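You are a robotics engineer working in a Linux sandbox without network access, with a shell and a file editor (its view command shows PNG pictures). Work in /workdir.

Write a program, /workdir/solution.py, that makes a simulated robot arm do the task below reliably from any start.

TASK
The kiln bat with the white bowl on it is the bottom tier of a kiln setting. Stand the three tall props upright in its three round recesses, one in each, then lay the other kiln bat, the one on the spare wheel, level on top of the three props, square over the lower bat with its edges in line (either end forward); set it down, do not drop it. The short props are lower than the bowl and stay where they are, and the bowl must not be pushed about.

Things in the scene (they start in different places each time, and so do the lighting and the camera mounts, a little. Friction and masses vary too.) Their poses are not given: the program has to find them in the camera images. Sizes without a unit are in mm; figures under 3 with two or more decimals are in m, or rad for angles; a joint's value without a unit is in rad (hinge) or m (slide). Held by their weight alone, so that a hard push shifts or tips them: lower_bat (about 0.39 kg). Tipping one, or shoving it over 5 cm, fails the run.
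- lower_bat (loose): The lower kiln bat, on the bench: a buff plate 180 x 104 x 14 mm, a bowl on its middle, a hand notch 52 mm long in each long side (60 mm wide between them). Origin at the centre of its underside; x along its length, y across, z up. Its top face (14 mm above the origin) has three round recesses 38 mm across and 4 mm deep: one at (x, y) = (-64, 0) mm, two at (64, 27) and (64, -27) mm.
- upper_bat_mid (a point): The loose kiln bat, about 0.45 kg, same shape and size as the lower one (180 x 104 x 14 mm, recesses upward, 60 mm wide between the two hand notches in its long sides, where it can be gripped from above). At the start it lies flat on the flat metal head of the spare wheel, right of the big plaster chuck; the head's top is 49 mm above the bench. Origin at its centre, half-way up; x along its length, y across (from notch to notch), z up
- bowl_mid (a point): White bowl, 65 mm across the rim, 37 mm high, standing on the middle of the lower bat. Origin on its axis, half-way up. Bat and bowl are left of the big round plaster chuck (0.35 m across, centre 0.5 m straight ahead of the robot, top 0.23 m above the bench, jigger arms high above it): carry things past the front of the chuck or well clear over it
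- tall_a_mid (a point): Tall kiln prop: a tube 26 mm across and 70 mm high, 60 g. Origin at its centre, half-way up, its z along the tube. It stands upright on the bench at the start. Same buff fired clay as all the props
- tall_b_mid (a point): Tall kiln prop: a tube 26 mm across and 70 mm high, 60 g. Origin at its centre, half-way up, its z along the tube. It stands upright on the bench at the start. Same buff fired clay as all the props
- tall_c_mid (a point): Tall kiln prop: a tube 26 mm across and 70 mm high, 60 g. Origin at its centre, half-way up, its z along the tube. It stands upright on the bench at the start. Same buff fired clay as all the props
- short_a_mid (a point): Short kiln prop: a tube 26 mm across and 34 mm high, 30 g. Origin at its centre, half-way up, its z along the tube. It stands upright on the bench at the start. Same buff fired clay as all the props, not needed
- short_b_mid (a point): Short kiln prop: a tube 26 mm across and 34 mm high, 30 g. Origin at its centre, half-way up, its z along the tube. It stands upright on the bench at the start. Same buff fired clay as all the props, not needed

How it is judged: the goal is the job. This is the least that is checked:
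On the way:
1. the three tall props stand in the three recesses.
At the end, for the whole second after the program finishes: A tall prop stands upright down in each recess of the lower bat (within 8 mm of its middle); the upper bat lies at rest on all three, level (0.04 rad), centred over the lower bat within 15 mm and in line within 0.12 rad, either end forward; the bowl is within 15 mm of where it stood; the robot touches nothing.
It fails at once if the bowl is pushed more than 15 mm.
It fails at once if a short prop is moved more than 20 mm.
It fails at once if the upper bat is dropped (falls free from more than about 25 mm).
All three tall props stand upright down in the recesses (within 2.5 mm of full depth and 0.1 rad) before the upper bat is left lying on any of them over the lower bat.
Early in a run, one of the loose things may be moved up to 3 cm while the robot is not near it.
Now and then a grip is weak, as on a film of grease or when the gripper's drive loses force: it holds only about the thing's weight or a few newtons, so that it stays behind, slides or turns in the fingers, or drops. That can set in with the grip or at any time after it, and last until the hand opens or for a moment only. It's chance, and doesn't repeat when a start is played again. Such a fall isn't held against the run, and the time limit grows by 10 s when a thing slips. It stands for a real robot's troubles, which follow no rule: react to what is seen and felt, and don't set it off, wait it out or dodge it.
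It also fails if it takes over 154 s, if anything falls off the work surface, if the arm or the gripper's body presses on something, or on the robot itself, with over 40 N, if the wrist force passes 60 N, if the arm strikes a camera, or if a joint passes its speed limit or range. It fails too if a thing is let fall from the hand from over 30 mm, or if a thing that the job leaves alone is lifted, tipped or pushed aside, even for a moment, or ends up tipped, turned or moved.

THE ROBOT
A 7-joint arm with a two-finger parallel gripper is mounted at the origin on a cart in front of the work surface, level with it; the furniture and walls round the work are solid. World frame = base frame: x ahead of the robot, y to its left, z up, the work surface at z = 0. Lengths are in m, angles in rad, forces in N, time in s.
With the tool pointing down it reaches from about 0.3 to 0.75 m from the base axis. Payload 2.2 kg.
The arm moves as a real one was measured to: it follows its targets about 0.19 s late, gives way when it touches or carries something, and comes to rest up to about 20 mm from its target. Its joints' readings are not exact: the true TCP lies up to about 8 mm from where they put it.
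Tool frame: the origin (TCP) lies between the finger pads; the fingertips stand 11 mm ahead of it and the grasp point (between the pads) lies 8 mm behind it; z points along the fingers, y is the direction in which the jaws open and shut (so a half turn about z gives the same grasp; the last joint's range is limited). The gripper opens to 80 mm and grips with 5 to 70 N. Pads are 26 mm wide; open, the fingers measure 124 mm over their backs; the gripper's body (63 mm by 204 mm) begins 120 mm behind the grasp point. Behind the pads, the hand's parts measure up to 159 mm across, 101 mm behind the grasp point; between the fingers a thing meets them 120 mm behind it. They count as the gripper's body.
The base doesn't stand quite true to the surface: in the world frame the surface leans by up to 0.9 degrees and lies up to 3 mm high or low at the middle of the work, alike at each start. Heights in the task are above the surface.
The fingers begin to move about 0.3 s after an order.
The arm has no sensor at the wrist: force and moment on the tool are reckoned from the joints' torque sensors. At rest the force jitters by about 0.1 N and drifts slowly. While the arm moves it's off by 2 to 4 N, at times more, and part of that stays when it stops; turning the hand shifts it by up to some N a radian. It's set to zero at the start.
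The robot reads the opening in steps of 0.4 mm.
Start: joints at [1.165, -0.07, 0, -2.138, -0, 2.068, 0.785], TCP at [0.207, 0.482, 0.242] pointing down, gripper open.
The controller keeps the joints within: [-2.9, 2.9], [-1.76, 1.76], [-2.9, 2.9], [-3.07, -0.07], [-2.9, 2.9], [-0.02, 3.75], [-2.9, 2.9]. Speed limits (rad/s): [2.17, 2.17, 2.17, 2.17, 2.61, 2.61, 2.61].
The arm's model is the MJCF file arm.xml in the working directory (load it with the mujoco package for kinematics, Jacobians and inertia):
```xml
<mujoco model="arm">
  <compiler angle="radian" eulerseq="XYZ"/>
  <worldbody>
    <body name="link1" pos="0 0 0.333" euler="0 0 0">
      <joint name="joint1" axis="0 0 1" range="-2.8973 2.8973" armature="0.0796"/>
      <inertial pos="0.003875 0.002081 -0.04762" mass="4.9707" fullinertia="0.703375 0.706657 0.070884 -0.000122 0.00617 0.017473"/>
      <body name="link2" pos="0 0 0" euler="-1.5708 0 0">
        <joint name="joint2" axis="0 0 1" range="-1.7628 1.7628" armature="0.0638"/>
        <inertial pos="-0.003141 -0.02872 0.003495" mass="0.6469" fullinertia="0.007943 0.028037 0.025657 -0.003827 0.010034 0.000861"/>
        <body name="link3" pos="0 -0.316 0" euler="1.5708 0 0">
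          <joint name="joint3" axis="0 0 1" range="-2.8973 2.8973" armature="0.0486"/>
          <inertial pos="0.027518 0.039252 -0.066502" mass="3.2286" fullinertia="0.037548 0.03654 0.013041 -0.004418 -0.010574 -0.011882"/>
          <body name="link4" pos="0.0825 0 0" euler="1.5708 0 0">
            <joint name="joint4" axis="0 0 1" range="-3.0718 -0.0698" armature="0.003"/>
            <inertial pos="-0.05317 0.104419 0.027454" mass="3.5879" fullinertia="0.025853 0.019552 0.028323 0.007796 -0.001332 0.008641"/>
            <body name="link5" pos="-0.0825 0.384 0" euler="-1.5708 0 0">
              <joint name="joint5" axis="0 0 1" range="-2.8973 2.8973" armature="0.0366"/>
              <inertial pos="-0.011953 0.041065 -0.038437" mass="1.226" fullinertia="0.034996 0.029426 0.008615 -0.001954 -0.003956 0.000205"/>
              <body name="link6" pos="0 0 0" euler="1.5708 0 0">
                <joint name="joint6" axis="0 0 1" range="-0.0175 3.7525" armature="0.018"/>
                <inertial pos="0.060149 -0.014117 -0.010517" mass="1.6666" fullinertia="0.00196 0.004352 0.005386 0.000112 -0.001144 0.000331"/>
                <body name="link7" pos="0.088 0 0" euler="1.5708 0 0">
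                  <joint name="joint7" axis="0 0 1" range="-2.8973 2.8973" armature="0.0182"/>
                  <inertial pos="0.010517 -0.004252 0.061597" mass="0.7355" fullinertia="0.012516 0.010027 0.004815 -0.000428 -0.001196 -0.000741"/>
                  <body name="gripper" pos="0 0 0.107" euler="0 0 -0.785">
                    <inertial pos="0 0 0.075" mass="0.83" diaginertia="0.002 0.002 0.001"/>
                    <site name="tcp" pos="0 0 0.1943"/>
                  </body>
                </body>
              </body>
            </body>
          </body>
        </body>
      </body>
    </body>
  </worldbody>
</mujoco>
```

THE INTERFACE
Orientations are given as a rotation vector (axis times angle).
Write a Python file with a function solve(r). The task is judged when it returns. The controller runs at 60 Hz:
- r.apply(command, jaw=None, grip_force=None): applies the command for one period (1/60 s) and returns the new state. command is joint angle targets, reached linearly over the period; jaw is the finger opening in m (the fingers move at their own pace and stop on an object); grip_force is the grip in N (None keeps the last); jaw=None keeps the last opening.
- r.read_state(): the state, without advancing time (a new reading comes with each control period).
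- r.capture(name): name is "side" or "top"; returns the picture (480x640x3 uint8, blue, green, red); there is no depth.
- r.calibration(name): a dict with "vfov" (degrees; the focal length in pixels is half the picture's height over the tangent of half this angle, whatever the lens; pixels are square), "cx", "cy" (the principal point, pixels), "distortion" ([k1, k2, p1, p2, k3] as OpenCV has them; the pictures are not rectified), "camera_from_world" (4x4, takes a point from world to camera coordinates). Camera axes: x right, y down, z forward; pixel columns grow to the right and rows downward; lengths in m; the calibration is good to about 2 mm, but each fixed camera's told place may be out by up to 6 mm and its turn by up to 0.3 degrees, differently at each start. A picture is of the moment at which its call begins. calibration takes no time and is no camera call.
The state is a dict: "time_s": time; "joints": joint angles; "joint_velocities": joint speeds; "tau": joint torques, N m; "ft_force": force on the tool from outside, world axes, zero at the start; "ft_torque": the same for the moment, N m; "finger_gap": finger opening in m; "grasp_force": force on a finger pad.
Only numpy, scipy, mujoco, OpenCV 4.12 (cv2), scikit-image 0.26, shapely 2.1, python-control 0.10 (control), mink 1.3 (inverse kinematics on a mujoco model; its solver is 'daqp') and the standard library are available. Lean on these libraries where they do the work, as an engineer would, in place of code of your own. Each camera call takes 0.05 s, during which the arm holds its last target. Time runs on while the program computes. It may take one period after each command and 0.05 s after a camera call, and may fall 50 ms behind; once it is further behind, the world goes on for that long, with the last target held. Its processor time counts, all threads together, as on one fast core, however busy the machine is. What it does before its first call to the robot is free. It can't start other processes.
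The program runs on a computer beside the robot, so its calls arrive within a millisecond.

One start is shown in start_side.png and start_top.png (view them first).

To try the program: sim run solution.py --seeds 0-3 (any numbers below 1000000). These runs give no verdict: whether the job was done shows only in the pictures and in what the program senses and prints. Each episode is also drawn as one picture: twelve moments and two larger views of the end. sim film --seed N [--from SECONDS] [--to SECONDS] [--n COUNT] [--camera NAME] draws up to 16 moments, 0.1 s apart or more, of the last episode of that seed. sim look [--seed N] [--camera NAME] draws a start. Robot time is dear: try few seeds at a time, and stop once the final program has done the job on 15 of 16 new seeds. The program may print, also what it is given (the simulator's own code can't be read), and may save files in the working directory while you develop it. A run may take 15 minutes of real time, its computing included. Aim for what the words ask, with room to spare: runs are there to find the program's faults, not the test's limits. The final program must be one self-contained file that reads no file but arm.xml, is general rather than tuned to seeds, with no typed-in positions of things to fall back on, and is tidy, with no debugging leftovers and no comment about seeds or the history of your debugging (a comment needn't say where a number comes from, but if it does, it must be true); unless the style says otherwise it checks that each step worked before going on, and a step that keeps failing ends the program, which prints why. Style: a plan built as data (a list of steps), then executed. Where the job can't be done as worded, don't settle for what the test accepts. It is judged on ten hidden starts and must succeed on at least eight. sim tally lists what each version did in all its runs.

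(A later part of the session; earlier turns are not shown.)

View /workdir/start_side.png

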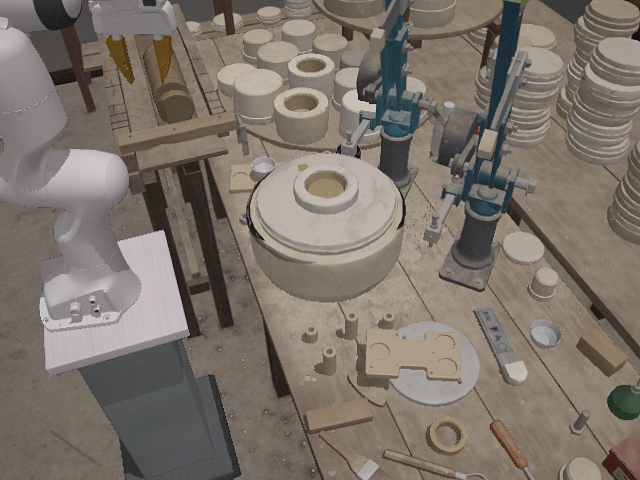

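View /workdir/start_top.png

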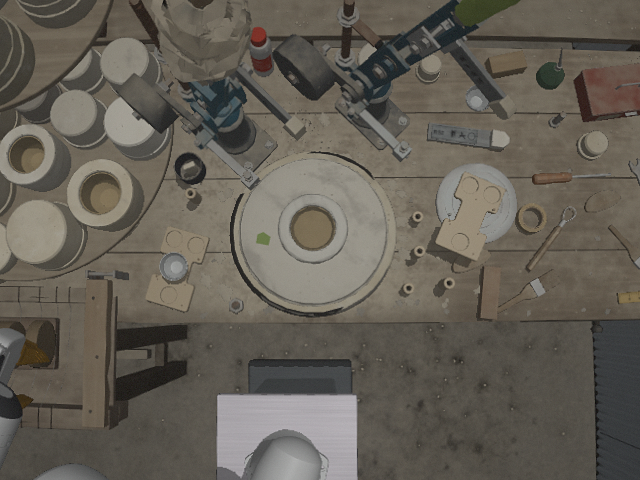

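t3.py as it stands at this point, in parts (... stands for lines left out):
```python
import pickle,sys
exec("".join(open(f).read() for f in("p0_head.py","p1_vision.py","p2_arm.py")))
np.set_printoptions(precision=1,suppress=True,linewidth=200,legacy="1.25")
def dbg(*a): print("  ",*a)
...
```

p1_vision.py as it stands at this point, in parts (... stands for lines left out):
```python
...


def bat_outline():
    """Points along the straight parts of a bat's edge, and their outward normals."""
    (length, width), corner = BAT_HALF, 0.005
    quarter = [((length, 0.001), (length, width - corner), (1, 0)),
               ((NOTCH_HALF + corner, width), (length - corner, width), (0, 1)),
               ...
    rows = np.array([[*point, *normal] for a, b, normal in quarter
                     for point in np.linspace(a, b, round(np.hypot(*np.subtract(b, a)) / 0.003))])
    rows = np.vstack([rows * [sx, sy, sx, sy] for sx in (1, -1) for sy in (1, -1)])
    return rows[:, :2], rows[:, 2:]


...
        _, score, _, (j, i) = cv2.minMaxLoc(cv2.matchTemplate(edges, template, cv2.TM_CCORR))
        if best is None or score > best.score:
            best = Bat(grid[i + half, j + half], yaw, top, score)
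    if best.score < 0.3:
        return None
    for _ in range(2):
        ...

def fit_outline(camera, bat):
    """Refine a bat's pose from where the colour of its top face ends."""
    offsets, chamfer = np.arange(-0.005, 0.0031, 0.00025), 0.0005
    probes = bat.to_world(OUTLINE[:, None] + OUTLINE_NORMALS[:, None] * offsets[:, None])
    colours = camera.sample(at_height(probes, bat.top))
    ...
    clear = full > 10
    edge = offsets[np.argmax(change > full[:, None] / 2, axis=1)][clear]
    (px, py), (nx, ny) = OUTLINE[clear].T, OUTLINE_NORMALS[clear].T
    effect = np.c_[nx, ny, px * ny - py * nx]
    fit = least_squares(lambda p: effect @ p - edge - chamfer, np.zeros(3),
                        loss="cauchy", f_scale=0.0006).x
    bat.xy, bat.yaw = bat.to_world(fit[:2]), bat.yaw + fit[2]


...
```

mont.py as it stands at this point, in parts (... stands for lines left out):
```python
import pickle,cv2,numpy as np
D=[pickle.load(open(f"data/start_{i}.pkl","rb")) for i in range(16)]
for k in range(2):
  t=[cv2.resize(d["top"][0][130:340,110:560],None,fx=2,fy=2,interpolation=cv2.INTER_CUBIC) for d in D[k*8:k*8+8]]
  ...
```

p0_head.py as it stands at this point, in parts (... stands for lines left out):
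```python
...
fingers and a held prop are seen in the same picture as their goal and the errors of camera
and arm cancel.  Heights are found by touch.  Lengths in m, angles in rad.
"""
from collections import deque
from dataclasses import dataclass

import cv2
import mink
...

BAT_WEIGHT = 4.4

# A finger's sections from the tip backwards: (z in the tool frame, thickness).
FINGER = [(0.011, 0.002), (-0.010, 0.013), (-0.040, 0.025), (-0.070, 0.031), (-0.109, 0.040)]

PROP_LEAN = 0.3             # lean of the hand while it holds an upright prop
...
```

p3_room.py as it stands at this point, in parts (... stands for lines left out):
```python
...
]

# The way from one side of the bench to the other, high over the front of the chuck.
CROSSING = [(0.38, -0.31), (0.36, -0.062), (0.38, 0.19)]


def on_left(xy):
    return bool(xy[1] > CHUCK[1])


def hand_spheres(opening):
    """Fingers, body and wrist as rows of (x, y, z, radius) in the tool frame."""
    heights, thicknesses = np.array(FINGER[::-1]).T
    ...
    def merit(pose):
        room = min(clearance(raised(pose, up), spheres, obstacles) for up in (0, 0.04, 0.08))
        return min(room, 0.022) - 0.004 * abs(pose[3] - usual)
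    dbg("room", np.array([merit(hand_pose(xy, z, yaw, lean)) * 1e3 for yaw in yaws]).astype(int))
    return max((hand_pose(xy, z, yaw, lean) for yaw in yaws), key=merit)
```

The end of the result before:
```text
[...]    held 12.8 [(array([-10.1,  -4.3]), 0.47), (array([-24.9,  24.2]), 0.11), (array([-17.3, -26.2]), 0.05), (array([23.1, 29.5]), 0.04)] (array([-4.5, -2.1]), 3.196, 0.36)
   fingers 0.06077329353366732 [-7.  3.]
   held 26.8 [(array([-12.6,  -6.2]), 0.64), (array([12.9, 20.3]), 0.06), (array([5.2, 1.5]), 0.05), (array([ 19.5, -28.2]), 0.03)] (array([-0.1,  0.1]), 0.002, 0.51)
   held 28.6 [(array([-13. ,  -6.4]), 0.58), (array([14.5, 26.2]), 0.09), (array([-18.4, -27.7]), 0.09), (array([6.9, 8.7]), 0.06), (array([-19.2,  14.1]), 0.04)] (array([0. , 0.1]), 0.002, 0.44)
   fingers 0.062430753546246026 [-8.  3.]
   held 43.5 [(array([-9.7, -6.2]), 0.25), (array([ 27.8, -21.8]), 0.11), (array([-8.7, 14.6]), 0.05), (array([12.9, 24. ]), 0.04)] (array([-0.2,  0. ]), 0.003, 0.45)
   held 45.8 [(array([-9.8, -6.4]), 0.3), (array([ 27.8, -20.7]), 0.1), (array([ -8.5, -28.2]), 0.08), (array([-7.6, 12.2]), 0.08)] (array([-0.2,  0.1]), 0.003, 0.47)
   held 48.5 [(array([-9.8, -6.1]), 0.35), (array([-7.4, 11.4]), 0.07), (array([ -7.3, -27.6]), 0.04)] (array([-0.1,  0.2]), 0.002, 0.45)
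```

```bash
cd /workdir; python - <<'E'
from ed import *
sub("p1_vision.py",'''    effect = np.c_[nx, ny, px * ny - py * nx]
    fit = least_squares(lambda p: effect @ p - edge - chamfer, np.zeros(3),
                        loss="cauchy", f_scale=0.0006).x''','''    effect = np.c_[nx, ny, px * ny - py * nx]
    fit = least_squares(lambda p: effect @ p - edge - chamfer, np.zeros(3),
                        loss="cauchy", f_scale=0.001).x
    dbg("dil", np.median(edge - effect @ np.linalg.lstsq(effect, edge)[0]))''')
E
cat > t4.py <<'E'
import pickle
exec(open("p0_head.py").read()+open("p1_vision.py").read())
V=[]
def dbg(n,v): V.append(v)
class R:
    def __init__(s,d): s.d=d;s.i=0
    def calibration(s,n): return s.d[n+"_cal"]
    def capture(s,n): s.i+=1; return s.d[n][s.i%3]
for i in range(16):
    t=Camera(R(pickle.load(open(f"data/start_{i}.pkl","rb"))),"top"); t.look()
    lo=find_bat(t,LEFT_SIDE,.014); a=V[-1]; up=find_bat(t,RIGHT_SIDE,.063); b=V[-1]
    f=lambda b:b and round(b.score,2)
    print(i,"%.2f %.2f"%(a*1e3,b*1e3),f(lo),f(find_bat(t,LEFT_SIDE,.094)),f(up),f(find_bat(t,RIGHT_SIDE,.014)),[round(s,2) for r in(LEFT_SIDE,RIGHT_SIDE) for _,s in find_rings(t,r,.07,.36)])
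E
python t4.py; sed -i '/dbg("dil"/d' p1_vision.py
```

```text
0 -1.25 -1.34 0.77 0.56 0.76 0.73 [1.14, 1.03, 0.98, 0.95, 0.94]
1 -1.09 -1.66 0.65 0.45 0.73 0.74 [1.06, 1.38, 1.35, 1.18, 1.15]
2 -1.05 -1.40 0.78 0.56 0.71 0.69 [1.39, 1.36, 1.34, 1.34, 1.27]
3 -1.44 -1.59 0.73 0.5 0.68 0.72 [1.01, 1.02, 0.99, 0.99, 0.9]
4 -1.55 -1.34 0.73 0.52 0.78 0.88 [1.25, 1.21, 1.2, 1.14, 1.1]
5 -1.54 -1.32 0.62 0.52 0.77 0.85 [1.15, 1.43, 1.33, 1.26, 1.25, 0.38]
6 -1.20 -1.00 0.66 0.5 0.89 0.87 [0.96, 0.95, 0.93, 0.92, 0.91]
7 -1.18 -1.25 0.75 0.53 0.76 0.86 [1.23, 1.23, 1.21, 1.16, 1.16]
8 -1.23 -0.95 0.72 0.6 0.8 0.88 [1.23, 1.17, 1.13, 1.12, 1.11, 0.38]
9 -1.22 -1.30 0.71 0.48 0.81 0.89 [1.47, 1.45, 1.44, 1.37, 1.34, 0.37]
10 -1.35 -1.65 0.61 0.43 0.68 0.78 [0.75, 1.2, 1.1, 1.05, 1.02]
11 -0.97 -1.14 0.66 0.44 0.64 0.71 [1.22, 1.32, 1.23, 1.22, 1.16]
12 -1.37 -1.56 0.7 0.56 0.77 0.83 [1.11, 1.3, 1.19, 1.16, 1.12]
13 -1.16 -1.43 0.69 0.54 0.72 0.75 [0.85, 0.95, 0.94, 0.91, 0.9]
14 -1.11 -1.50 0.66 0.45 0.71 0.75 [0.84, 1.31, 1.26, 1.23, 1.23]
15 -1.30 -1.27 0.67 0.49 0.83 0.88 [0.86, 1.04, 1.02, 0.97, 0.95]
```

```bash
cd /workdir; python - <<'E'
from ed import *
sub("p1_vision.py","    offsets, chamfer = np.arange(-0.005, 0.0031, 0.00025), 0.0005","    offsets = np.arange(-0.004, 0.0036, 0.00025)")
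sub("p1_vision.py","""effect @ p - edge - chamfer, np.zeros(3),
                        loss""","effect @ p - edge, np.zeros(3), loss")
sub("p1_vision.py","    return rows[:, :2], rows[:, 2:]","    return rows[:, :2] - chamfer * rows[:, 2:], rows[:, 2:]")
sub("p1_vision.py","(length, width), corner = BAT_HALF, 0.005","(length, width), corner, chamfer = BAT_HALF, 0.005, 0.0013")
sub("p1_vision.py","straight parts of a bat's edge,","straight edges of a bat's top face,")
sub("p0_head.py","from dataclasses import dataclass\n","from dataclasses import dataclass, replace\nfrom typing import Callable\n")
span("p2_arm.py","    def tick(","    def wait(",'''    def tick(self, pose, correct=True):
        """One control period.  Without `correct` the hand yields to whatever it touches."""
        self.pose = pose
        joints = self.reach(self.wanted, pose, 2)
        self.history.extend([joints] * (1 if correct else len(self.history)))
        step = joints - self.history[-2]
        acceleration = (joints - 2 * self.history[-3] + self.history[-5]) / (2 * DT) ** 2
        jacobian, inertial = np.zeros((6, 7)), np.zeros(7)
        data = self.wanted.data
        mujoco.mj_fwdPosition(self.model, data)
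        mujoco.mj_jacBody(self.model, data, jacobian[:3], jacobian[3:], self.model.nbody - 1)
        mujoco.mj_mulM(self.model, data, inertial, np.clip(acceleration, -4, 4))
        spring = self.JOINT_SPRING + jacobian.T @ self.FLANGE_SPRING @ jacobian
        damper = self.JOINT_DAMPER + jacobian.T @ self.FLANGE_DAMPER @ jacobian
        error = (self.history[0] - self.state["joints"]) * correct
        if np.linalg.norm(jacobian[:3] @ error) > 0.02:
            self.let_be()
            raise StepFailed("something holds the arm back")
        if correct:
            beyond_noise = error - np.clip(error, -0.0004, 0.0004)
            self.drag = np.clip(self.drag + (step + 1.5 * DT * beyond_noise) / 0.0005, -1, 1)
            self.trim = np.clip(self.trim + 2.0 * DT * spring @ error, -4, 4)
        else:
            self.drag *= 0.85
        torque = (self.SAG + self.trim + self.FRICTION * self.drag + damper @ step / DT
                  + inertial + jacobian[2] * self.load)
        command = joints + 0.4 * error + np.linalg.solve(spring, torque)
        self.state = self.robot.apply(command, self.jaw, self.grip)
        self.lift_forces.append(self.state["ft_force"][2])

    def let_be(self):
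        """Take the place where the hand is as the place where it should be."""
        position, rotation = self.tcp()
        self.pose = hand_pose(position, position[2], self.pose[3], -np.arcsin(rotation[2, 0]))
        self.pose[3] += wrap(np.arctan2(rotation[0, 1], -rotation[1, 1]) - self.pose[3])
        self.history.extend([self.reach(self.wanted, self.pose, 5)] * self.history.maxlen)
        self.drag, self.trim = np.zeros(7), np.zeros(7)

''')
span("p2_arm.py","        position, rotation = self.tcp()\n        self.pose = hand_pose(position, position[2], np.arc","    def tcp(",'''        self.load = 0.0
        self.jaw, self.grip = 0.08, PROP_GRIP
        self.lift_forces = deque([0.0], 40)
        self.history = deque(maxlen=self.DELAY + 1)
        self.pose = np.zeros(5)
        self.let_be()

''')
span("p2_arm.py","    def touch_down","    def set_jaw",'''    def touch_down(self, lowest, force, speed=0.018):
        """Lower the hand until something bears `force`; False if nothing does above `lowest`."""
        trims, free = deque([self.trim], 25), 0.0
        for count in range(round((self.pose[2] - lowest) / speed / DT) + 5):
            self.tick(raised(self.pose, -speed * DT * min(1, (count + 1) / 8)))
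            trims.append(self.trim)
            forces = np.array(self.lift_forces)
            if count < 30:
                free = np.median(forces[-20:])
            behind = self.tcp()[0][2] - self.pose[2]
            if forces[-5:].mean() - free > force and behind > 0.0028:
                self.trim = trims[0]
                for pose in np.linspace(self.pose, raised(self.pose, behind - 0.0005), 10):
                    self.tick(pose, correct=False)
                return True
        return False

''')
sub("p2_arm.py","[1, 1, 1, 0.25, 0.35]","[1, 1, 1, 0.28, 0.35]")
sub("p2_arm.py","[1.0, 1.05, 0.62, 0.84, 0.78, 0.66, 0.46]","[0.9, 1.0, 0.56, 0.78, 0.72, 0.62, 0.43]")
sub("p3_room.py",'''    dbg("room", np.array([merit(hand_pose(xy, z, yaw, lean)) * 1e3 for yaw in yaws]).astype(int))\n''',"")
E
cat > p4_job.py <<'E'
# ---------------------------------------------------------------- the job

SEATED_TOP = RECESS_FLOOR + TALL


@dataclass(eq=False)
class Prop:
    xy: np.ndarray
    top: float


def distance(a, b):
    return np.linalg.norm(np.subtract(a[:2], b[:2]))


class Job:
    """What is known of the scene, as the top camera sees it, and the actions that change it."""

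    def __init__(self, robot):
        self.arm = Arm(robot)
        self.top, self.side = Camera(robot, "top"), Camera(robot, "side")
        self.lookout = self.arm.pose.copy()
        self.lower = self.upper = self.wheel = self.side_offset = None
        self.props = []
        self.hand_offsets = {}
        self.surveyed = False

    # -- looking

    def survey(self):
        """Find everything anew, with the arm out of the way."""
        if distance(self.arm.pose, self.lookout) > 0.01:
            self.travel(self.lookout, CARRY_HEIGHT)
        self.top.look()
        self.side.look()
        if self.wheel is None:
            self.find_bats()
        else:
            self.follow_bats()
        if not self.is_covered():
            self.find_props()
        self.surveyed = True
        dbg("survey", self.lower, self.upper, self.props)
        if self.is_covered(): dbg("FINAL", (self.upper.xy - self.lower.xy) * 1e3, self.upper.yaw - self.lower.yaw, self.upper.score)

    def find_bats(self):
        self.lower = find_bat(self.top, LEFT_SIDE, BAT_THICK)
        self.upper = find_bat(self.top, RIGHT_SIDE, WHEEL_TOP + BAT_THICK)
        if self.lower is None or self.upper is None:
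            raise StepFailed("a bat is not to be seen")
        again = find_bat(self.side, around(self.upper.xy, 0.14), self.upper.top, [self.upper.yaw])
        if again is None:
            raise StepFailed("the side camera does not show the upper bat")
        self.wheel, self.side_offset = self.upper.xy, again.xy - self.upper.xy

    def follow_bats(self):
        """The upper bat may be on the wheel, on the bench beside it, or on the props."""
        loose = find_bat(self.top, RIGHT_SIDE, WHEEL_TOP + BAT_THICK)
        if loose and distance(loose.xy, self.wheel) > 0.09:
            loose = find_bat(self.top, RIGHT_SIDE, BAT_THICK)
        if loose:
            self.lower = self.refind(self.lower) or self.lower
        else:
            loose = self.refind(replace(self.lower, top=SEATED_TOP + BAT_THICK))
        if loose is None:
            raise StepFailed("the upper bat is not lying flat anywhere within reach")
        self.upper = loose

    def refind(self, bat, least=0.45):
        """A bat in the latest top picture, near where it is expected; None if not seen."""
        return find_bat(self.top, around(bat.xy, 0.15), bat.top,
                        bat.yaw + np.radians(np.arange(-18, 19, 3)), least)

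    def find_props(self):
        """Props in recesses are tall; of the others, the two that look least tall are short."""
        self.props, loose = [], []
        for region in (LEFT_SIDE, RIGHT_SIDE):
            for xy, _ in find_rings(self.top, region, TALL, 0.48):
                on_bat = self.top.slide(xy, TALL, SEATED_TOP)
                if min(distance(on_bat, self.recess(i)) for i in range(len(RECESSES))) > 0.025:
                    loose.append(xy)
        loose.sort(key=self.tallness)
        self.props = ([Prop(self.top.slide(xy, TALL, SHORT), SHORT) for xy in loose[:2]]
                      + [Prop(xy, TALL) for xy in loose[2:]])
        for index in range(len(RECESSES)):
            self.inspect_recess(index)

    def inspect_recess(self, index):
        """Note from the latest top picture whether a prop stands in or on a recess."""
        place = self.recess(index)
        self.props = [prop for prop in self.props if distance(prop.xy, place) > 0.025]
        ring = self.ring_near(place, SEATED_TOP, 0.017, 0.3)
        if ring is not None:
            self.props.append(Prop(ring, SEATED_TOP))

    def tallness(self, xy):
        """Positive if the side camera sees a tall prop here, negative if short, nought if hidden."""
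        def score(height):
            place = self.top.slide(xy, TALL, height) + self.side_offset
            rings = find_rings(self.side, around(place, 0.008), height, 0.02)
            return rings[0][1] if rings else 0.0
        return score(TALL) - score(SHORT)

    def follow_props(self):
        """Bring up to date the places of the props that show in the latest top picture."""
        for prop in self.props:
            for xy, _ in find_rings(self.top, around(prop.xy, 0.036), prop.top, 0.48):
                if min(self.props, key=lambda other: distance(other.xy, xy)) is prop:
                    prop.xy = xy
                    break

    def ring_near(self, xy, z, reach, least=0.15):
        rings = find_rings(self.top, around(xy, reach), z, least, shaded=True)
        dbg("ring", [((p - xy) * 1e3, round(s, 2)) for p, s in rings])
        return rings[0][0] if rings else None

    def sight_hand(self, xy):
        """Hold the fingers in view beside a place and measure the hand's offset there."""
        yaw, lean = (2.6, 0.5) if on_left(xy) else (-2.0, 0.6)
        self.arm.jaw = PROP_JAW
        self.travel(hand_pose(xy + turn(yaw) @ [0.045, 0], LOOK_HEIGHT, yaw, lean))
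        self.arm.settle(0.003)
        self.top.look()
        offset = find_fingers(self.top, *self.arm.tcp(), self.arm.state["finger_gap"])
        if offset is not None:
            self.hand_offsets[tuple(xy)] = offset
        elif not self.hand_offsets:
            raise StepFailed("the fingers are not to be seen")

    # -- what is known

    def recess(self, index):
        return self.lower.to_world(RECESSES[index])

    def seated(self, index):
        """The tall prop that stands down in a recess, or None."""
        play = RECESS_RADIUS - PROP_RADIUS
        return next((p for p in self.props if distance(p.xy, self.recess(index)) < play), None)

    def is_surveyed(self):
        return self.surveyed

    def is_covered(self):
        return self.upper.top > SEATED_TOP

    def is_laid(self):
        return (self.is_covered() and distance(self.upper.xy, self.lower.xy) < 0.009
                and abs(wrap(self.upper.yaw - self.lower.yaw, np.pi)) < 0.06)

    def hand_offset(self, xy):
        """Seen less reckoned place of the hand, as measured nearest to xy."""
        return self.hand_offsets[min(self.hand_offsets, key=lambda place: distance(xy, place))]

    def aimed(self, pose):
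        """The pose to order so that the top camera sees the hand at `pose`."""
        return pose - [*self.hand_offset(pose), 0, 0, 0]

    def obstacles(self, near, apart_from=None):
        """Distance functions of everything in the hand's way, where the arm will meet it."""
        offset = self.hand_offset(near)
        bowl = post(self.lower.xy - offset, BOWL_RADIUS, BAT_THICK + BOWL_HEIGHT + 0.005)
        bats = [block(b.xy - offset, b.yaw, BAT_HALF, b.top) for b in (self.lower, self.upper)]
        props = [post(p.xy - offset, PROP_RADIUS, p.top + 0.005)
                 for p in self.props if p is not apart_from]
        return [*FURNITURE, bowl, *bats, *props]

    # -- moving and holding

    def travel(self, goal, height=LOOK_HEIGHT):
        """Rise to `height`, cross the chuck if need be, and come down onto the goal."""
        start = self.arm.pose
        way = [raised(pose, max(height - pose[2], 0)) for pose in (start, goal)]
        if on_left(start) != on_left(goal):
            gates = CROSSING if on_left(goal) else CROSSING[::-1]
            way[1:1] = [hand_pose(xy, CROSSING_HEIGHT, *(start + share * (goal - start))[3:])
                        for xy, share in zip(gates, (0.15, 0.5, 0.85))]
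        elif min(distance(pose, self.lookout) for pose in way) < 0.01:
            way.insert(1, hand_pose(LOOKOUT_GATE, self.lookout[2], *(start + goal)[3:] / 2))
        self.arm.move(*way, goal, speed=TRAVEL_SPEED)

    def grasp(self, width, force):
        gap = self.arm.set_jaw(0.0, force)
        dbg("grasp", round(gap, 4), round(self.arm.state["grasp_force"]))
        if not width - 0.011 < gap < width + 0.003:
            raise StepFailed(f"the fingers closed to {gap * 1000:.0f} mm, not {width * 1000:.0f} mm")

    def lift(self, width, by):
        """Lift the thing a little; if the grip is then felt to be weak, set it down again."""
        start = self.arm.pose
        self.arm.move(raised(start, by), speed=0.06)
        self.check_held(width)
        if self.arm.state["grasp_force"] < self.arm.grip / 2:
            self.arm.touch_down(start[2], 2.5)
            raise StepFailed("the grip has lost its force")

    def check_held(self, width):
        if self.arm.state["finger_gap"] < width - 0.014:
            raise StepFailed("it slipped out of the fingers")

    def let_go(self, opening):
        self.arm.load = 0.0
        self.arm.set_jaw(opening)
        self.arm.move(raised(self.arm.pose, 0.045), speed=0.1)

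    def back_off(self):
        """After a failure: set down what is still held, free the hand and doubt the scene."""
        self.surveyed = False
        gap = self.arm.state["finger_gap"]
        if self.arm.jaw == 0 and gap > PROP_RADIUS:
            self.arm.touch_down(self.rest_height - 0.004, 2.5)
            self.let_go(min(gap + 0.018, BAT_JAW))
        self.arm.load = 0.0

    # -- props

    def set_prop(self, index):
        seated = [self.seated(i) for i in range(len(RECESSES))]
        spare = [prop for prop in self.props if prop.top >= TALL and prop not in seated]
        if not spare:
            raise StepFailed("no tall prop is left standing")
        self.pick_prop(min(spare, key=lambda prop: distance(prop.xy, self.recess(index))))
        self.seat_prop(index, PROP_LEAN)

    def pick_prop(self, prop):
        arm = self.arm
        self.sight_hand(prop.xy)
        self.follow_props()
        if not on_left(prop.xy):
            self.lower = self.refind(self.lower) or self.lower
        xy = self.ring_near(prop.xy, prop.top, 0.034, 0.3)
        if xy is None:
            raise StepFailed("the prop is not where it was")
        yaws = np.arange(1.0, 3.5, 0.1) if on_left(xy) else np.arange(-2.5, 0.1, 0.1)
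        grip = roomiest(xy - self.hand_offset(xy), prop.top - PROP_GRIP_DEPTH, yaws, arm.pose[3],
                        PROP_LEAN, PROP_JAW, self.obstacles(xy, prop))
        dbg("grip", grip)
        arm.move(raised(grip, 0.05))
        arm.move(grip, speed=0.07)
        arm.settle()
        self.rest_height = grip[2]
        self.grasp(2 * PROP_RADIUS, PROP_GRIP)
        self.props.remove(prop)
        self.lift(2 * PROP_RADIUS, 0.015)

    def seat_pose(self, index, lean):
        place = self.recess(index)
        return roomiest(place - self.hand_offset(place), SEATED_TOP - PROP_GRIP_DEPTH,
                        np.arange(1.0, 2.05, 0.1), 1.4, lean, RELEASE_JAW, self.obstacles(place))

    def check_lower_bat(self):
        """If what shows of the lower bat is not where it was, move aside and find it again."""
        self.top.look()
        glimpse = self.refind(self.lower, least=0.3)
        dbg("glimpse", glimpse and ((glimpse.xy - self.lower.xy) * 1e3, round(glimpse.yaw - self.lower.yaw, 3), round(glimpse.score, 2)))
        if (glimpse and distance(glimpse.xy, self.lower.xy) < 0.0015
                and abs(wrap(glimpse.yaw - self.lower.yaw, np.pi)) < 0.015):
            return
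        self.arm.move(hand_pose(self.lower.xy + [0.04, 0.08], 0.21, 1.3, self.arm.pose[4]))
        self.arm.wait(0.1)
        self.top.look()
        self.lower = self.refind(self.lower) or self.lower
        dbg("aside", self.lower)

    def seat_prop(self, index, lean):
        arm = self.arm
        self.rest_height = TALL - PROP_GRIP_DEPTH
        self.travel(raised(self.seat_pose(index, lean), 0.075), CARRY_HEIGHT)
        arm.wait(0.1)
        self.check_held(2 * PROP_RADIUS)
        self.check_lower_bat()
        seat, place = self.seat_pose(index, lean), self.recess(index)
        dbg("seat", seat)
        if distance(arm.pose, seat) > 0.01:
            self.travel(raised(seat, 0.075), CARRY_HEIGHT)
        arm.move(raised(seat, 0.026), speed=0.1)
        arm.settle(0.002)
        self.check_held(2 * PROP_RADIUS)
        self.top.look()
        ring = self.ring_near(place, arm.tcp()[0][2] + PROP_GRIP_DEPTH, 0.018)
        if ring is None:
            raise StepFailed("the prop is not to be seen in the fingers")
        for _ in range(3):
            arm.move(hand_pose(arm.tcp()[0][:2] + place - ring, *arm.pose[2:]), speed=0.06)
            arm.settle(timeout=0.5)
            # In a weak grip the prop slides up unfelt, so the pictures decide whether it is in.
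            arm.touch_down(seat[2] - 0.009, 2.5)
            dbg("touch", round((arm.tcp()[0][2] - seat[2]) * 1e3, 1))
            self.check_held(2 * PROP_RADIUS)
            self.top.look()
            ring = self.ring_near(place, SEATED_TOP, 0.018)
            if ring is None:
                raise StepFailed("the prop did not come down upright")
            if distance(ring, place) < 0.003:
                break
            arm.move(raised(arm.pose, 0.016), speed=0.06)
        else:
            raise StepFailed("the prop does not go into the recess")
        self.let_go(RELEASE_JAW)
        self.sight_hand(place)
        self.inspect_recess(index)
        if not self.seated(index):
            raise StepFailed("the prop did not stay in the recess")
        self.follow_props()
        self.upper = self.refind(self.upper) or self.upper

    # -- upper bat

    def lay_bat(self):
        self.pick_bat()
        self.place_bat()
        self.survey()
        if not self.is_laid():
            raise StepFailed("the upper bat does not lie square over the lower one")

    def pick_bat(self):
        arm, bat = self.arm, self.upper
        floor = self.aimed(hand_pose(bat.xy, bat.top - BAT_THICK + FINGERTIP,
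                                     wrap(bat.yaw, np.pi), 0))
        arm.jaw = BAT_JAW
        self.travel(raised(floor, 0.03), 0.11)
        arm.settle()
        if self.is_covered():
            arm.move(floor, speed=0.04)
        else:
            self.top.look()
            self.lower = self.refind(self.lower) or self.lower
            for index in range(len(RECESSES)):
                self.inspect_recess(index)
                if not self.seated(index):
                    raise StepFailed("a prop has left its recess")
            if not arm.touch_down(floor[2] - 0.015, 2.5) or arm.pose[2] > floor[2] + 0.008:
                raise StepFailed("the fingers did not come down in the bat's notches")
            dbg("wheel", round((arm.tcp()[0][2] - floor[2]) * 1e3, 1))
        arm.move(raised(arm.pose, TIP_CLEARANCE))
        arm.settle(0.0007, 0.5)
        self.rest_height = arm.pose[2]
        self.grasp(2 * WAIST_HALF, BAT_GRIP)
        arm.load = BAT_WEIGHT
        self.lift(2 * WAIST_HALF, 0.015)

    def place_bat(self):
        arm, lower, hover = self.arm, self.lower, 0.02
        rest = self.aimed(hand_pose(lower.xy, SEATED_TOP + FINGERTIP + TIP_CLEARANCE,
                                    wrap(lower.yaw, np.pi), 0))
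        self.rest_height = rest[2]
        self.travel(raised(rest, hover), 0.14)
        arm.settle(timeout=0.5)
        self.check_held(2 * WAIST_HALF)
        if not arm.touch_down(rest[2] - 0.012, BAT_WEIGHT):
            raise StepFailed("the bat did not come down on the props")
        dbg("touch", round((arm.tcp()[0][2] - rest[2]) * 1e3, 1))
        self.let_go(BAT_JAW)


# ---------------------------------------------------------------- the plan

@dataclass(frozen=True)
class Step:
    name: str
    action: Callable
    is_done: Callable
    arguments: tuple = ()


PLAN = [
    Step("look over the bench", Job.survey, Job.is_surveyed),
    Step("stand a prop in the first of the paired recesses", Job.set_prop, Job.seated, (0,)),
    Step("stand a prop in the second of the paired recesses", Job.set_prop, Job.seated, (1,)),
    Step("stand a prop in the single recess", Job.set_prop, Job.seated, (2,)),
    Step("lay the upper bat on the props", Job.lay_bat, Job.is_laid),
]
TRIES = 4


def solve(r):
    """Always do the first step whose result is missing, so that undone work is done again."""
    job, failures = Job(r), Counter()
    while step := next((s for s in PLAN if not s.is_done(job, *s.arguments)), None):
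        try:
            step.action(job, *step.arguments)
        except StepFailed as reason:
            failures[step] += 1
            dbg("FAIL")
            print(f"Could not {step.name}: {reason}.")
            job.back_off()
            if failures[step] == TRIES:
                print(f"Giving up after {TRIES} tries.")
                return
    print("The setting is built.")
E
python - <<'E'
from ed import *
sub("p0_head.py","import deque","import Counter, deque")
sub("p0_head.py","# A finger's sec","FINGERTIP = 0.011\n# A finger's sec")
sub("p0_head.py","FINGER = [(0.011,","FINGER = [(FINGERTIP,")
sub("p0_head.py","PROP_JAW, PROP_GRIP = 0.046, 25.0","TIP_CLEARANCE = 0.002       # fingertips above the underside of a held bat\nPROP_JAW, RELEASE_JAW, PROP_GRIP = 0.046, 0.039, 25.0")
sub("p3_room.py","(0.38, 0.19)]\n","(0.38, 0.19)]\n# The way between the starting pose, where the arm hides nothing, and the left side.\nLOOKOUT_GATE = (0.38, 0.28)\n")
sub("p1_vision.py","90, 3))):","90, 3)), least=0.45):")
sub("p1_vision.py","best.score < 0.3","best.score < least")
sub("p4_job.py","        self.surveyed = False\n\n    # -- looking","        self.surveyed = False\n        self.rest_height = None     # TCP height at which the held thing would be down\n\n    # -- looking")
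span("p4_job.py","    def sight_hand","        self.arm.settle(0.003)",'''    def sight_hand(self, xy, yaw, lean):
        """Hold the fingers in view beside a place and measure the hand's offset there."""
        self.arm.jaw = PROP_JAW
        self.travel(hand_pose(xy + turn(yaw) @ [0.075 * lean, 0], LOOK_HEIGHT, yaw, lean))
''')
sub("p4_job.py","self.sight_hand(prop.xy)","self.sight_hand(prop.xy, *viewing_attitude(prop.xy))")
sub("p4_job.py","self.sight_hand(place)","self.sight_hand(place, *seat[3:])")
sub("p3_room.py","def hand_spheres",'''def viewing_attitude(xy):
    """Yaw and lean at which the arm does not hide the fingers from the top camera."""
    return (2.6, 0.55) if on_left(xy) else (-2.0, 0.6)


def hand_spheres''')
sub("go.sh","grep -v '^ *dbg('","grep -v 'dbg('")
E
bash go.sh 0-7; grep -v survey out.txt | sed 's/array//g' | grep -v drawn
```

```text
seed 0: ran (75.23 s, 0.85 s of it while the program computed)
  peaks (forces smoothed over 0.04 s; joint_speed as a share of its limit): {'wrist_N': 7.32, 'joint_speed': 0.62}
  printed:
    0.0 ring []
    0.0 ring []
    0.0 ring []
    4.8 fingers 0.059389103405494824 [3. 4.]
    4.8 ring [(([ 0.04 , -0.055]), 1.0)]
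    4.8 grip [ 0.392 -0.287  0.054 -2.     0.3  ]
    7.7 grasp 0.0233 25
    13.0 glimpse None
    14.7 aside Bat(xy=([0.45 , 0.261]), yaw=-0.4875352447791964, top=0.014, score=0.7572428584098816)
    14.7 seat [0.491 0.203 0.064 2.    0.3  ]
    17.0 ring [(([ -1.556, -10.016]), 0.41)]
    19.5 touch 2.2
    19.5 ring [(([-0.083,  0.094]), 0.36)]
    21.5 fingers 0.042495205166103604 [ 2. -4.]
    21.5 ring [(([-0.182,  0.573]), 0.73)]
    26.0 fingers 0.04471560000338937 [2. 4.]
    26.0 ring [(([-0.002, -0.096]), 0.95)]
    26.0 grip [ 0.473 -0.305  0.054 -1.     0.3  ]
    29.6 grasp 0.0233 25
    34.2 glimpse (([ 0.098, -0.087]), -0.0, 0.62)
    34.2 seat [0.517 0.258 0.064 1.3   0.3  ]
    35.1 ring [(([-3.187, -0.358]), 0.47)]
    37.4 touch 1.4
    37.4 ring [(([2.331, 1.255]), 0.48)]
    39.5 fingers 0.036383542340532836 [ 1. -3.]
    39.5 ring [(([0.972, 2.668]), 0.56)]
    43.6 fingers 0.054194866497771645 [3. 5.]
    43.6 ring [(([-0.006,  0.018]), 0.96)]
    43.6 grip [ 0.408 -0.354  0.054 -2.     0.3  ]
    46.5 grasp 0.0222 25
    51.3 glimpse (([-0.33 , -0.045]), 0.001, 0.54)
    51.3 seat [0.392 0.295 0.064 1.2   0.3  ]
    52.2 ring [(([-1.944, -2.464]), 0.54)]
    54.4 touch 2.6
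    54.4 ring [(([ 0.251, -0.376]), 0.51)]
    56.5 fingers 0.09343997485017123 [ 1. -3.]
    56.5 ring [(([-0.213,  0.052]), 0.54)]
    60.2 ring [(([0.561, 2.338]), 1.26)]
    60.2 ring [(([1.783, 3.343]), 1.23)]
    60.2 ring [(([0.042, 2.394]), 1.16)]
    62.4 wheel -0.9
    63.5 grasp 0.0556 50
    69.8 touch 0.1
    73.5 FINAL [ 5.518 -0.516] 0.0016913782638202646 0.9199957847595215
    The setting is built.
    LOG 1799214667296294571
seed 1: ran (65.73 s, 0.74 s of it while the program computed)
  peaks (forces smoothed over 0.04 s; joint_speed as a share of its limit): {'wrist_N': 7.6, 'joint_speed': 0.72}
  printed:
    0.0 ring []
    0.0 ring []
    0.0 ring []
    2.9 fingers 0.05257592680293557 [-7.  3.]
    2.9 ring [(([0.003, 0.   ]), 1.05)]
    2.9 grip [0.613 0.213 0.054 3.    0.3  ]
    5.9 grasp 0.0233 25
    8.8 glimpse (([0.009, 0.004]), -0.001, 0.64)
    8.8 seat [0.512 0.301 0.064 1.5   0.3  ]
    9.8 ring [(([-0.751, -0.071]), 0.65)]
    12.0 touch 1.0
    12.0 ring [(([ 0.317, -0.348]), 0.72)]
    14.1 fingers 0.03988183170766784 [-8.  1.]
    14.1 ring [(([-0.148, -0.817]), 1.05)]
    18.3 fingers 0.06908645540858373 [-4. 11.]
    18.3 ring [(([-0.,  0.]), 1.36)]
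    18.3 grip [ 0.376 -0.296  0.054 -1.8    0.3  ]
    21.3 grasp 0.0233 25
    26.0 glimpse (([-0.006,  0.008]), -0.0, 0.73)
    26.0 seat [0.486 0.349 0.064 1.    0.3  ]
    26.9 ring [(([-0.84 ,  0.674]), 0.44)]
    29.0 touch 3.3
    29.0 ring [(([0.435, 1.363]), 0.54)]
    31.1 fingers 0.06736541227383737 [-8.  3.]
    31.1 ring [(([-0.135,  1.718]), 1.02)]
    35.1 fingers 0.05992397674439239 [-4. 11.]
    35.1 ring [(([-0.001, -0.002]), 1.39)]
    35.1 grip [ 0.404 -0.361  0.054 -2.     0.3  ]
    38.0 grasp 0.0233 25
    42.6 glimpse (([0.129, 0.097]), 0.0, 0.53)
    42.6 seat [0.39  0.258 0.064 1.    0.3  ]
    43.6 ring [(([-0.032,  0.08 ]), 0.74)]
    45.6 touch 2.2
    45.6 ring [(([0.062, 0.691]), 0.74)]
    47.7 fingers 0.06908880281521461 [-8.  3.]
    47.7 ring [(([-0.231,  1.23 ]), 1.1)]
    51.3 ring [(([-0.076, -0.531]), 1.05)]
    51.3 ring [(([-0.239,  1.821]), 1.03)]
    51.3 ring [(([-0.183,  1.314]), 1.13)]
    53.5 wheel -0.4
    54.5 grasp 0.0575 50
    60.7 touch 0.8
    64.0 FINAL [5.928 3.263] -0.0025580495541179804 0.8627433776855469
    The setting is built.
    LOG 1799214657271803921
seed 2: ran (71.12 s, 0.83 s of it while the program computed)
  peaks (forces smoothed over 0.04 s; joint_speed as a share of its limit): {'wrist_N': 7.62, 'joint_speed': 0.62}
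  printed:
    0.0 ring []
    0.0 ring []
    0.0 ring []
    4.8 fingers 0.08343790875480496 [4. 4.]
    4.8 ring [(([-0.013,  0.212]), 1.37)]
    4.8 grip [ 0.387 -0.278  0.054 -2.     0.3  ]
    7.7 grasp 0.0233 25
    13.0 glimpse (([ 0.134, -0.381]), 0.001, 0.48)
    13.0 seat [0.48  0.209 0.064 2.    0.3  ]
    13.9 ring [(([-1.767, -5.852]), 0.34)]
    16.2 touch 2.2
    16.2 ring [(([0.993, 0.342]), 0.38)]
    18.2 fingers 0.039552543998194946 [ 2. -1.]
    18.2 ring [(([-0.687,  0.606]), 0.73)]
    22.7 fingers 0.05347549763131649 [4. 4.]
    22.7 ring [(([ 0.02 , -0.032]), 1.45)]
    22.7 grip [ 0.484 -0.274  0.054 -1.7    0.3  ]
    25.7 grasp 0.0233 25
    30.6 glimpse (([-0.093, -0.075]), -0.001, 0.71)
    30.6 seat [0.503 0.264 0.064 1.4   0.3  ]
    31.6 ring [(([-0.906, -0.113]), 0.66)]
    33.7 touch 2.8
    33.7 ring [(([0.563, 1.026]), 0.61)]
    35.7 fingers 0.048745220569523615 [ 1. -2.]
    35.7 ring [(([-0.169,  0.412]), 0.7)]
    39.9 fingers 0.06150665973646069 [5. 5.]
    39.9 ring [(([ 0.054, -0.178]), 1.4)]
    39.9 grip [ 0.395 -0.358  0.054 -2.     0.3  ]
    42.8 grasp 0.0233 25
    47.6 glimpse (([-0.088, -0.116]), 0.002, 0.63)
    47.6 seat [0.376 0.29  0.064 1.3   0.3  ]
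    48.5 ring [(([1.143, 0.76 ]), 0.66)]
    50.7 touch 2.6
    50.7 ring [(([-0.491,  1.058]), 0.71)]
    52.8 fingers 0.11303330978972127 [ 1. -1.]
    52.8 ring [(([-1.417,  0.517]), 0.71)]
    56.5 ring [(([0.051, 0.652]), 1.55)]
    56.5 ring [(([-0.3  ,  0.707]), 1.47)]
    56.5 ring [(([-1.318,  0.474]), 1.62)]
    58.7 wheel -0.5
    59.7 grasp 0.0575 50
    65.7 touch 0.4
    69.3 FINAL [ 5.928 -0.591] -0.0021565293663398655 0.934959888458252
    The setting is built.
    LOG 1799214663416458616
seed 3: ran (66.37 s, 0.75 s of it while the program computed)
  peaks (forces smoothed over 0.04 s; joint_speed as a share of its limit): {'wrist_N': 7.61, 'joint_speed': 0.7}
  printed:
    0.0 ring []
    0.0 ring []
    0.0 ring []
    2.9 fingers 0.05294866345794143 [-3. -8.]
    2.9 ring [(([ 0.001, -0.001]), 1.03)]
    2.9 grip [0.603 0.222 0.054 2.9   0.3  ]
    5.8 grasp 0.0233 25
    8.9 glimpse (([-0.344,  0.079]), -0.001, 0.48)
    8.9 seat [0.493 0.244 0.064 1.1   0.3  ]
    9.9 ring [(([-2.102, -0.738]), 0.47)]
    12.2 touch 0.3
    12.2 ring [(([-0.525, -0.602]), 0.45)]
    14.2 fingers 0.05206864554098302 [-5. -8.]
    14.2 ring [(([-1.052, -0.624]), 0.51)]
    18.2 fingers 0.0452078205265411 [ 1. -1.]
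    18.2 ring [(([ 0., -0.]), 1.01)]
    18.2 grip [ 0.463 -0.303  0.054 -2.     0.3  ]
    21.1 grasp 0.0233 25
    25.9 glimpse (([-0.475,  0.119]), -0.001, 0.66)
    25.9 seat [0.487 0.297 0.064 1.    0.3  ]
    26.9 ring [(([-2.237, -5.528]), 0.46)]
    29.0 touch 4.9
    29.0 ring [(([0.408, 1.242]), 0.43)]
    31.0 fingers 0.06566754411110351 [-5. -8.]
    31.0 ring [(([-0.313,  3.256]), 0.5)]
    35.1 fingers 0.049389496022807886 [ 1. -1.]
    35.1 ring [(([ 0.   , -0.001]), 1.01)]
    35.1 grip [ 0.402 -0.365  0.054 -2.     0.3  ]
    38.0 grasp 0.0222 25
    43.0 glimpse (([-0.467, -0.15 ]), 0.001, 0.54)
    43.0 seat [0.364 0.253 0.064 1.8   0.3  ]
    43.9 ring [(([ 2.93 , -5.647]), 0.55)]
    46.2 touch 2.4
    46.2 ring [(([-0.234,  0.828]), 0.55)]
    48.2 fingers 0.029267909163135594 [-3. -9.]
    48.2 ring [(([-0.995,  3.314]), 0.51)]
    52.0 ring [(([0.085, 0.983]), 1.03)]
    52.0 ring [(([0.403, 4.162]), 1.03)]
    52.0 ring [(([-1.105,  3.515]), 1.07)]
    54.2 wheel -0.8
    55.3 grasp 0.0556 50
    61.2 touch 0.1
    64.6 FINAL [5.165 2.351] -0.0036078790100183 0.857867956161499
    The setting is built.
    LOG 1799214658149453919
seed 4: ran (67.35 s, 0.75 s of it while the program computed)
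  peaks (forces smoothed over 0.04 s; joint_speed as a share of its limit): {'wrist_N': 8.28, 'joint_speed': 0.74}
  printed:
    0.0 ring []
    0.0 ring []
    0.0 ring []
    2.9 fingers 0.059056807537468115 [-7. -4.]
    2.9 ring [(([-0.003, -0.002]), 1.27)]
    2.9 grip [0.612 0.222 0.054 3.1   0.3  ]
    6.0 grasp 0.0233 25
    8.6 glimpse (([ 0.159, -0.309]), -0.002, 0.42)
    8.6 seat [0.508 0.223 0.064 2.    0.3  ]
    9.6 ring [(([-0.165, -0.02 ]), 0.66)]
    11.8 touch 0.2
    11.8 ring [(([ 0.534, -0.425]), 0.68)]
    13.9 fingers 0.03701576212308731 [-7. -4.]
    13.9 ring [(([ 0.072, -0.593]), 1.26)]
    18.3 fingers 0.07878044760151273 [-7.  6.]
    18.3 ring [(([ 0.001, -0.   ]), 1.17)]
    18.3 grip [ 0.387 -0.276  0.054 -2.     0.3  ]
    21.2 grasp 0.0233 25
    26.2 glimpse (([-0.191,  0.093]), 0.001, 0.64)
    26.2 seat [0.53  0.272 0.064 1.4   0.3  ]
    27.2 ring [(([-2.019, -0.494]), 0.76)]
    29.3 touch 2.9
    29.3 ring [(([0.421, 1.043]), 0.77)]
    31.4 fingers 0.03169005511558219 [-8. -4.]
    31.4 ring [(([-0.089,  0.989]), 1.29)]
    35.7 fingers 0.05984396673058094 [-8.  6.]
    35.7 ring [(([0.   , 0.001]), 1.25)]
    35.7 grip [ 0.544 -0.309  0.054 -2.     0.3  ]
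    38.6 grasp 0.0233 25
    43.6 glimpse (([-0.4  , -0.073]), 0.004, 0.63)
    43.6 seat [0.403 0.3   0.064 1.3   0.3  ]
    44.5 ring [(([ 0.623, -0.714]), 0.77)]
    46.6 touch 2.9
    46.6 ring [(([-0.038,  0.814]), 0.72)]
    48.6 fingers 0.06588004668013038 [-7. -4.]
    48.6 ring [(([-0.938,  0.948]), 0.99)]
    52.3 ring [(([ 0.103, -0.737]), 1.3)]
    52.3 ring [(([-0.251,  0.82 ]), 1.28)]
    52.3 ring [(([-0.828,  0.745]), 1.28)]
    54.7 wheel -0.8
    55.7 grasp 0.0575 50
    61.9 touch 0.6
    65.6 FINAL [ 4.542 -0.204] -0.00811634762828789 0.824098527431488
    The setting is built.
    LOG 1799214739607107212
seed 5: ran (72.05 s, 0.75 s of it while the program computed)
  peaks (forces smoothed over 0.04 s; joint_speed as a share of its limit): {'wrist_N': 6.89, 'joint_speed': 0.61}
  printed:
    0.0 ring []
    0.0 ring []
    0.0 ring []
    4.8 fingers 0.08802156307640466 [-2.  4.]
    4.8 ring [(([-0., -0.]), 0.9)]
    4.8 grip [ 0.387 -0.274  0.054 -2.     0.3  ]
    7.7 grasp 0.0233 25
    13.0 glimpse (([ 0.478, -0.089]), -0.001, 0.59)
    13.0 seat [0.512 0.238 0.064 2.    0.3  ]
    13.9 ring [(([-1.23 , -9.892]), 0.48)]
    16.4 touch 2.6
    16.4 ring [(([0.365, 0.665]), 0.57)]
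    18.4 fingers 0.04744516424867608 [-3. -6.]
    18.4 ring [(([-0.811,  0.47 ]), 1.1)]
    22.9 fingers 0.06218168424969726 [-2.  4.]
    22.9 ring [(([0.   , 0.003]), 0.92)]
    22.9 grip [ 0.466 -0.304  0.054 -1.4    0.3  ]
    26.1 grasp 0.0233 25
    31.0 glimpse (([-0.057,  0.04 ]), 0.001, 0.63)
    31.0 seat [0.523 0.301 0.064 1.5   0.3  ]
    31.9 ring [(([-1.347,  1.019]), 0.75)]
    34.0 touch 3.1
    34.0 ring [(([0.279, 0.986]), 0.94)]
    36.0 fingers 0.03693868129258386 [-4. -6.]
    36.0 ring [(([-0.458,  1.259]), 1.09)]
    40.5 fingers 0.0699165367195336 [-4.  3.]
    40.5 ring [(([ 0.005, -0.006]), 0.92)]
    40.5 grip [ 0.571 -0.325  0.054 -1.9    0.3  ]
    43.4 grasp 0.0233 25
    48.5 glimpse (([-0.181, -0.123]), 0.002, 0.57)
    48.5 seat [0.392 0.298 0.064 1.5   0.3  ]
    49.4 ring [(([0.43 , 1.127]), 1.01)]
    51.5 touch 3.0
    51.5 ring [(([-0.059,  0.819]), 1.02)]
    53.6 fingers 0.05046997422913056 [-3. -6.]
    53.6 ring [(([-1.213,  0.914]), 1.11)]
    57.4 ring [(([-0.803,  0.253]), 1.18)]
    57.4 ring [(([-0.429,  0.956]), 1.15)]
    57.4 ring [(([-1.219,  0.922]), 1.16)]
    59.5 wheel -0.6
    60.5 grasp 0.0575 50
    66.8 touch 0.7
    70.3 FINAL [4.304 1.356] -0.004506885793510607 0.8646543622016907
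    The setting is built.
    LOG 1799214744677147158
seed 6: ran (72.22 s, 0.7 s of it while the program computed)
  peaks (forces smoothed over 0.04 s; joint_speed as a share of its limit): {'wrist_N': 7.46, 'joint_speed': 0.63}
  printed:
    0.0 ring []
    0.0 ring []
    0.0 ring []
    4.8 fingers 0.09761532591018546 [1. 1.]
    4.8 ring [(([-0.001,  0.001]), 0.96)]
    4.8 grip [ 0.38  -0.274  0.054 -2.5    0.3  ]
    7.9 grasp 0.0233 25
    13.4 glimpse (([-0.098, -0.052]), -0.001, 0.59)
    13.4 seat [0.501 0.227 0.064 2.    0.3  ]
    14.4 ring [(([-3.627, -9.151]), 0.56)]
    16.9 touch 2.6
    16.9 ring [(([0.745, 0.242]), 0.58)]
    18.9 fingers 0.07614043429228759 [-3. -5.]
    18.9 ring [(([-0.359,  0.204]), 1.0)]
    23.5 fingers 0.12877491961253845 [1. 1.]
    23.5 ring [(([-0.002, -0.   ]), 0.99)]
    23.5 grip [ 0.541 -0.306  0.054 -2.     0.3  ]
    26.4 grasp 0.0233 25
    31.7 glimpse (([-0.083,  0.087]), 0.0, 0.69)
    31.7 seat [0.51  0.287 0.064 1.7   0.3  ]
    32.6 ring [(([-1.258, -3.102]), 0.71)]
    34.8 touch 3.1
    34.8 ring [(([0.645, 0.798]), 0.72)]
    36.8 fingers 0.05567311149331468 [-4. -6.]
    36.8 ring [(([-0.501,  1.138]), 1.08)]
    41.2 fingers 0.11446569991438356 [2. 1.]
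    41.2 ring [(([0.   , 0.001]), 0.98)]
    41.2 grip [ 0.442 -0.318  0.054 -2.     0.3  ]
    44.0 grasp 0.0233 25
    49.0 glimpse (([-0.127, -0.152]), 0.002, 0.54)
    49.0 seat [0.38  0.271 0.064 1.6   0.3  ]
    49.9 ring [(([-0.709, -3.143]), 0.77)]
    52.1 touch 2.6
    52.1 ring [(([0.181, 0.807]), 0.89)]
    54.1 fingers 0.05825331788625776 [-4. -6.]
    54.1 ring [(([-0.773,  0.914]), 1.07)]
    57.8 ring [(([-0.354,  0.177]), 0.97)]
    57.8 ring [(([-0.446,  1.08 ]), 1.05)]
    57.8 ring [(([-0.681,  0.87 ]), 1.04)]
    60.0 wheel -0.5
    61.0 grasp 0.0575 50
    67.0 touch 0.6
    70.5 FINAL [3.953 1.166] -0.007833565735502049 0.8923043608665466
    The setting is built.
    LOG 1799214749863333168
seed 7: ran (58.36 s, 0.57 s of it while the program computed)
  peaks (forces smoothed over 0.04 s; joint_speed as a share of its limit): {'wrist_N': 10.71, 'joint_speed': 0.71}
  printed:
    0.0 ring []
    0.0 ring []
    0.0 ring []
    2.9 fingers 0.052821166679987215 [-3. -3.]
    2.9 ring [(([-0.004,  0.001]), 1.21)]
    2.9 grip [0.607 0.211 0.054 2.9   0.3  ]
    5.8 grasp 0.0233 25
    8.3 glimpse (([-0.121, -0.396]), 0.0, 0.39)
    8.3 seat [0.504 0.246 0.064 2.    0.3  ]
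    9.3 ring [(([0.108, 0.71 ]), 0.44)]
    11.5 touch 0.5
    11.5 ring [(([ 0.411, -0.384]), 0.5)]
    13.6 fingers 0.047068282591504744 [-2. -5.]
    13.6 ring [(([ 0.3  , -0.615]), 1.2)]
    18.0 fingers 0.0835642309232791 [3. 4.]
    18.0 ring [(([-0., -0.]), 1.24)]
    18.0 grip [ 0.383 -0.282  0.054 -2.     0.3  ]
    20.9 grasp 0.0233 25
    25.9 glimpse (([-0.058, -0.012]), -0.0, 0.64)
    25.9 seat [0.517 0.3   0.064 1.5   0.3  ]
    26.9 ring [(([-1.673, -0.451]), 0.65)]
    29.0 touch 3.0
    29.0 ring [(([0.641, 0.444]), 0.66)]
    31.1 fingers 0.03935831336016836 [-4. -5.]
    31.1 ring [(([-0.229,  0.931]), 1.14)]
    35.5 fingers 0.04791262906909419 [1. 3.]
    35.5 ring [(([ 0.002, -0.   ]), 1.25)]
    35.5 grip [ 0.549 -0.303  0.054 -2.     0.3  ]
    38.3 grasp 0.0233 25
    43.4 glimpse (([-0.282, -0.293]), 0.005, 0.55)
    43.4 seat [0.388 0.306 0.064 1.4   0.3  ]
    44.4 ring [(([1.638, 0.268]), 0.49)]
    46.5 touch 3.0
    46.5 ring [(([-0.282,  0.08 ]), 0.53)]
    48.5 fingers 0.06079213553612385 [-3. -5.]
    48.5 ring [(([-1.033,  1.46 ]), 1.16)]
    52.4 ring [(([ 0.336, -0.71 ]), 1.24)]
    52.4 ring [(([-0.256,  0.889]), 1.25)]
    52.4 ring [(([-0.974,  1.459]), 1.21)]
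    54.5 wheel -0.4
    55.6 grasp 0.0575 50
    56.9 FAIL
    Could not lay the upper bat on the props: something holds the arm back.
    Traceback (most recent call last):
      File "/workdir/dev.py", line 893, in solve
        step.action(job, *step.arguments)
        ~~~~~~~~~~~^^^^^^^^^^^^^^^^^^^^^^
      File "/workdir/dev.py", line 823, in lay_bat
        self.place_bat()
        ~~~~~~~~~~~~~~^^
      File "/workdir/dev.py", line 859, in place_bat
        self.travel(raised(rest, hover), 0.14)
        ~~~~~~~~~~~^^^^^^^^^^^^^^^^^^^^^^^^^^^
      File "/workdir/dev.py", line 692, in travel
        self.arm.move(*way, goal, speed=TRAVEL_SPEED)
        ~~~~~~~~~~~~~^^^^^^^^^^^^^^^^^^^^^^^^^^^^^^^^
      File "/workdir/dev.py", line 396, in move
        self.tick(pose)
        ~~~~~~~~~^^^^^^
      File "/workdir/dev.py", line 347, in tick
        raise StepFailed("something holds the arm back")
    program.StepFailed: something holds the arm back
    
    During handling of the above exception, another exception occurred:
    
    Traceback (most recent call last):
      File "/workdir/dev.py", line 923, in solve
        try: _solve(REC)
             ~~~~~~^^^^^
      File "/workdir/dev.py", line 898, in solve
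        job.back_off()
        ~~~~~~~~~~~~^^
      File "/workdir/dev.py", line 723, in back_off
        self.arm.touch_down(self.rest_height - 0.004, 2.5)
        ~~~~~~~~~~~~~~~~~~~^^^^^^^^^^^^^^^^^^^^^^^^^^^^^^^
      File "/workdir/dev.py", line 402, in touch_down
        self.tick(raised(self.pose, -speed * DT * min(1, (count + 1) / 8)))
        ~~~~~~~~~^^^^^^^^^^^^^^^^^^^^^^^^^^^^^^^^^^^^^^^^^^^^^^^^^^^^^^^^^^
      File "/workdir/dev.py", line 347, in tick
        raise StepFailed("something holds the arm back")
    program.StepFailed: something holds the arm back
    
    LOG 1799214747239596671
8 run
```

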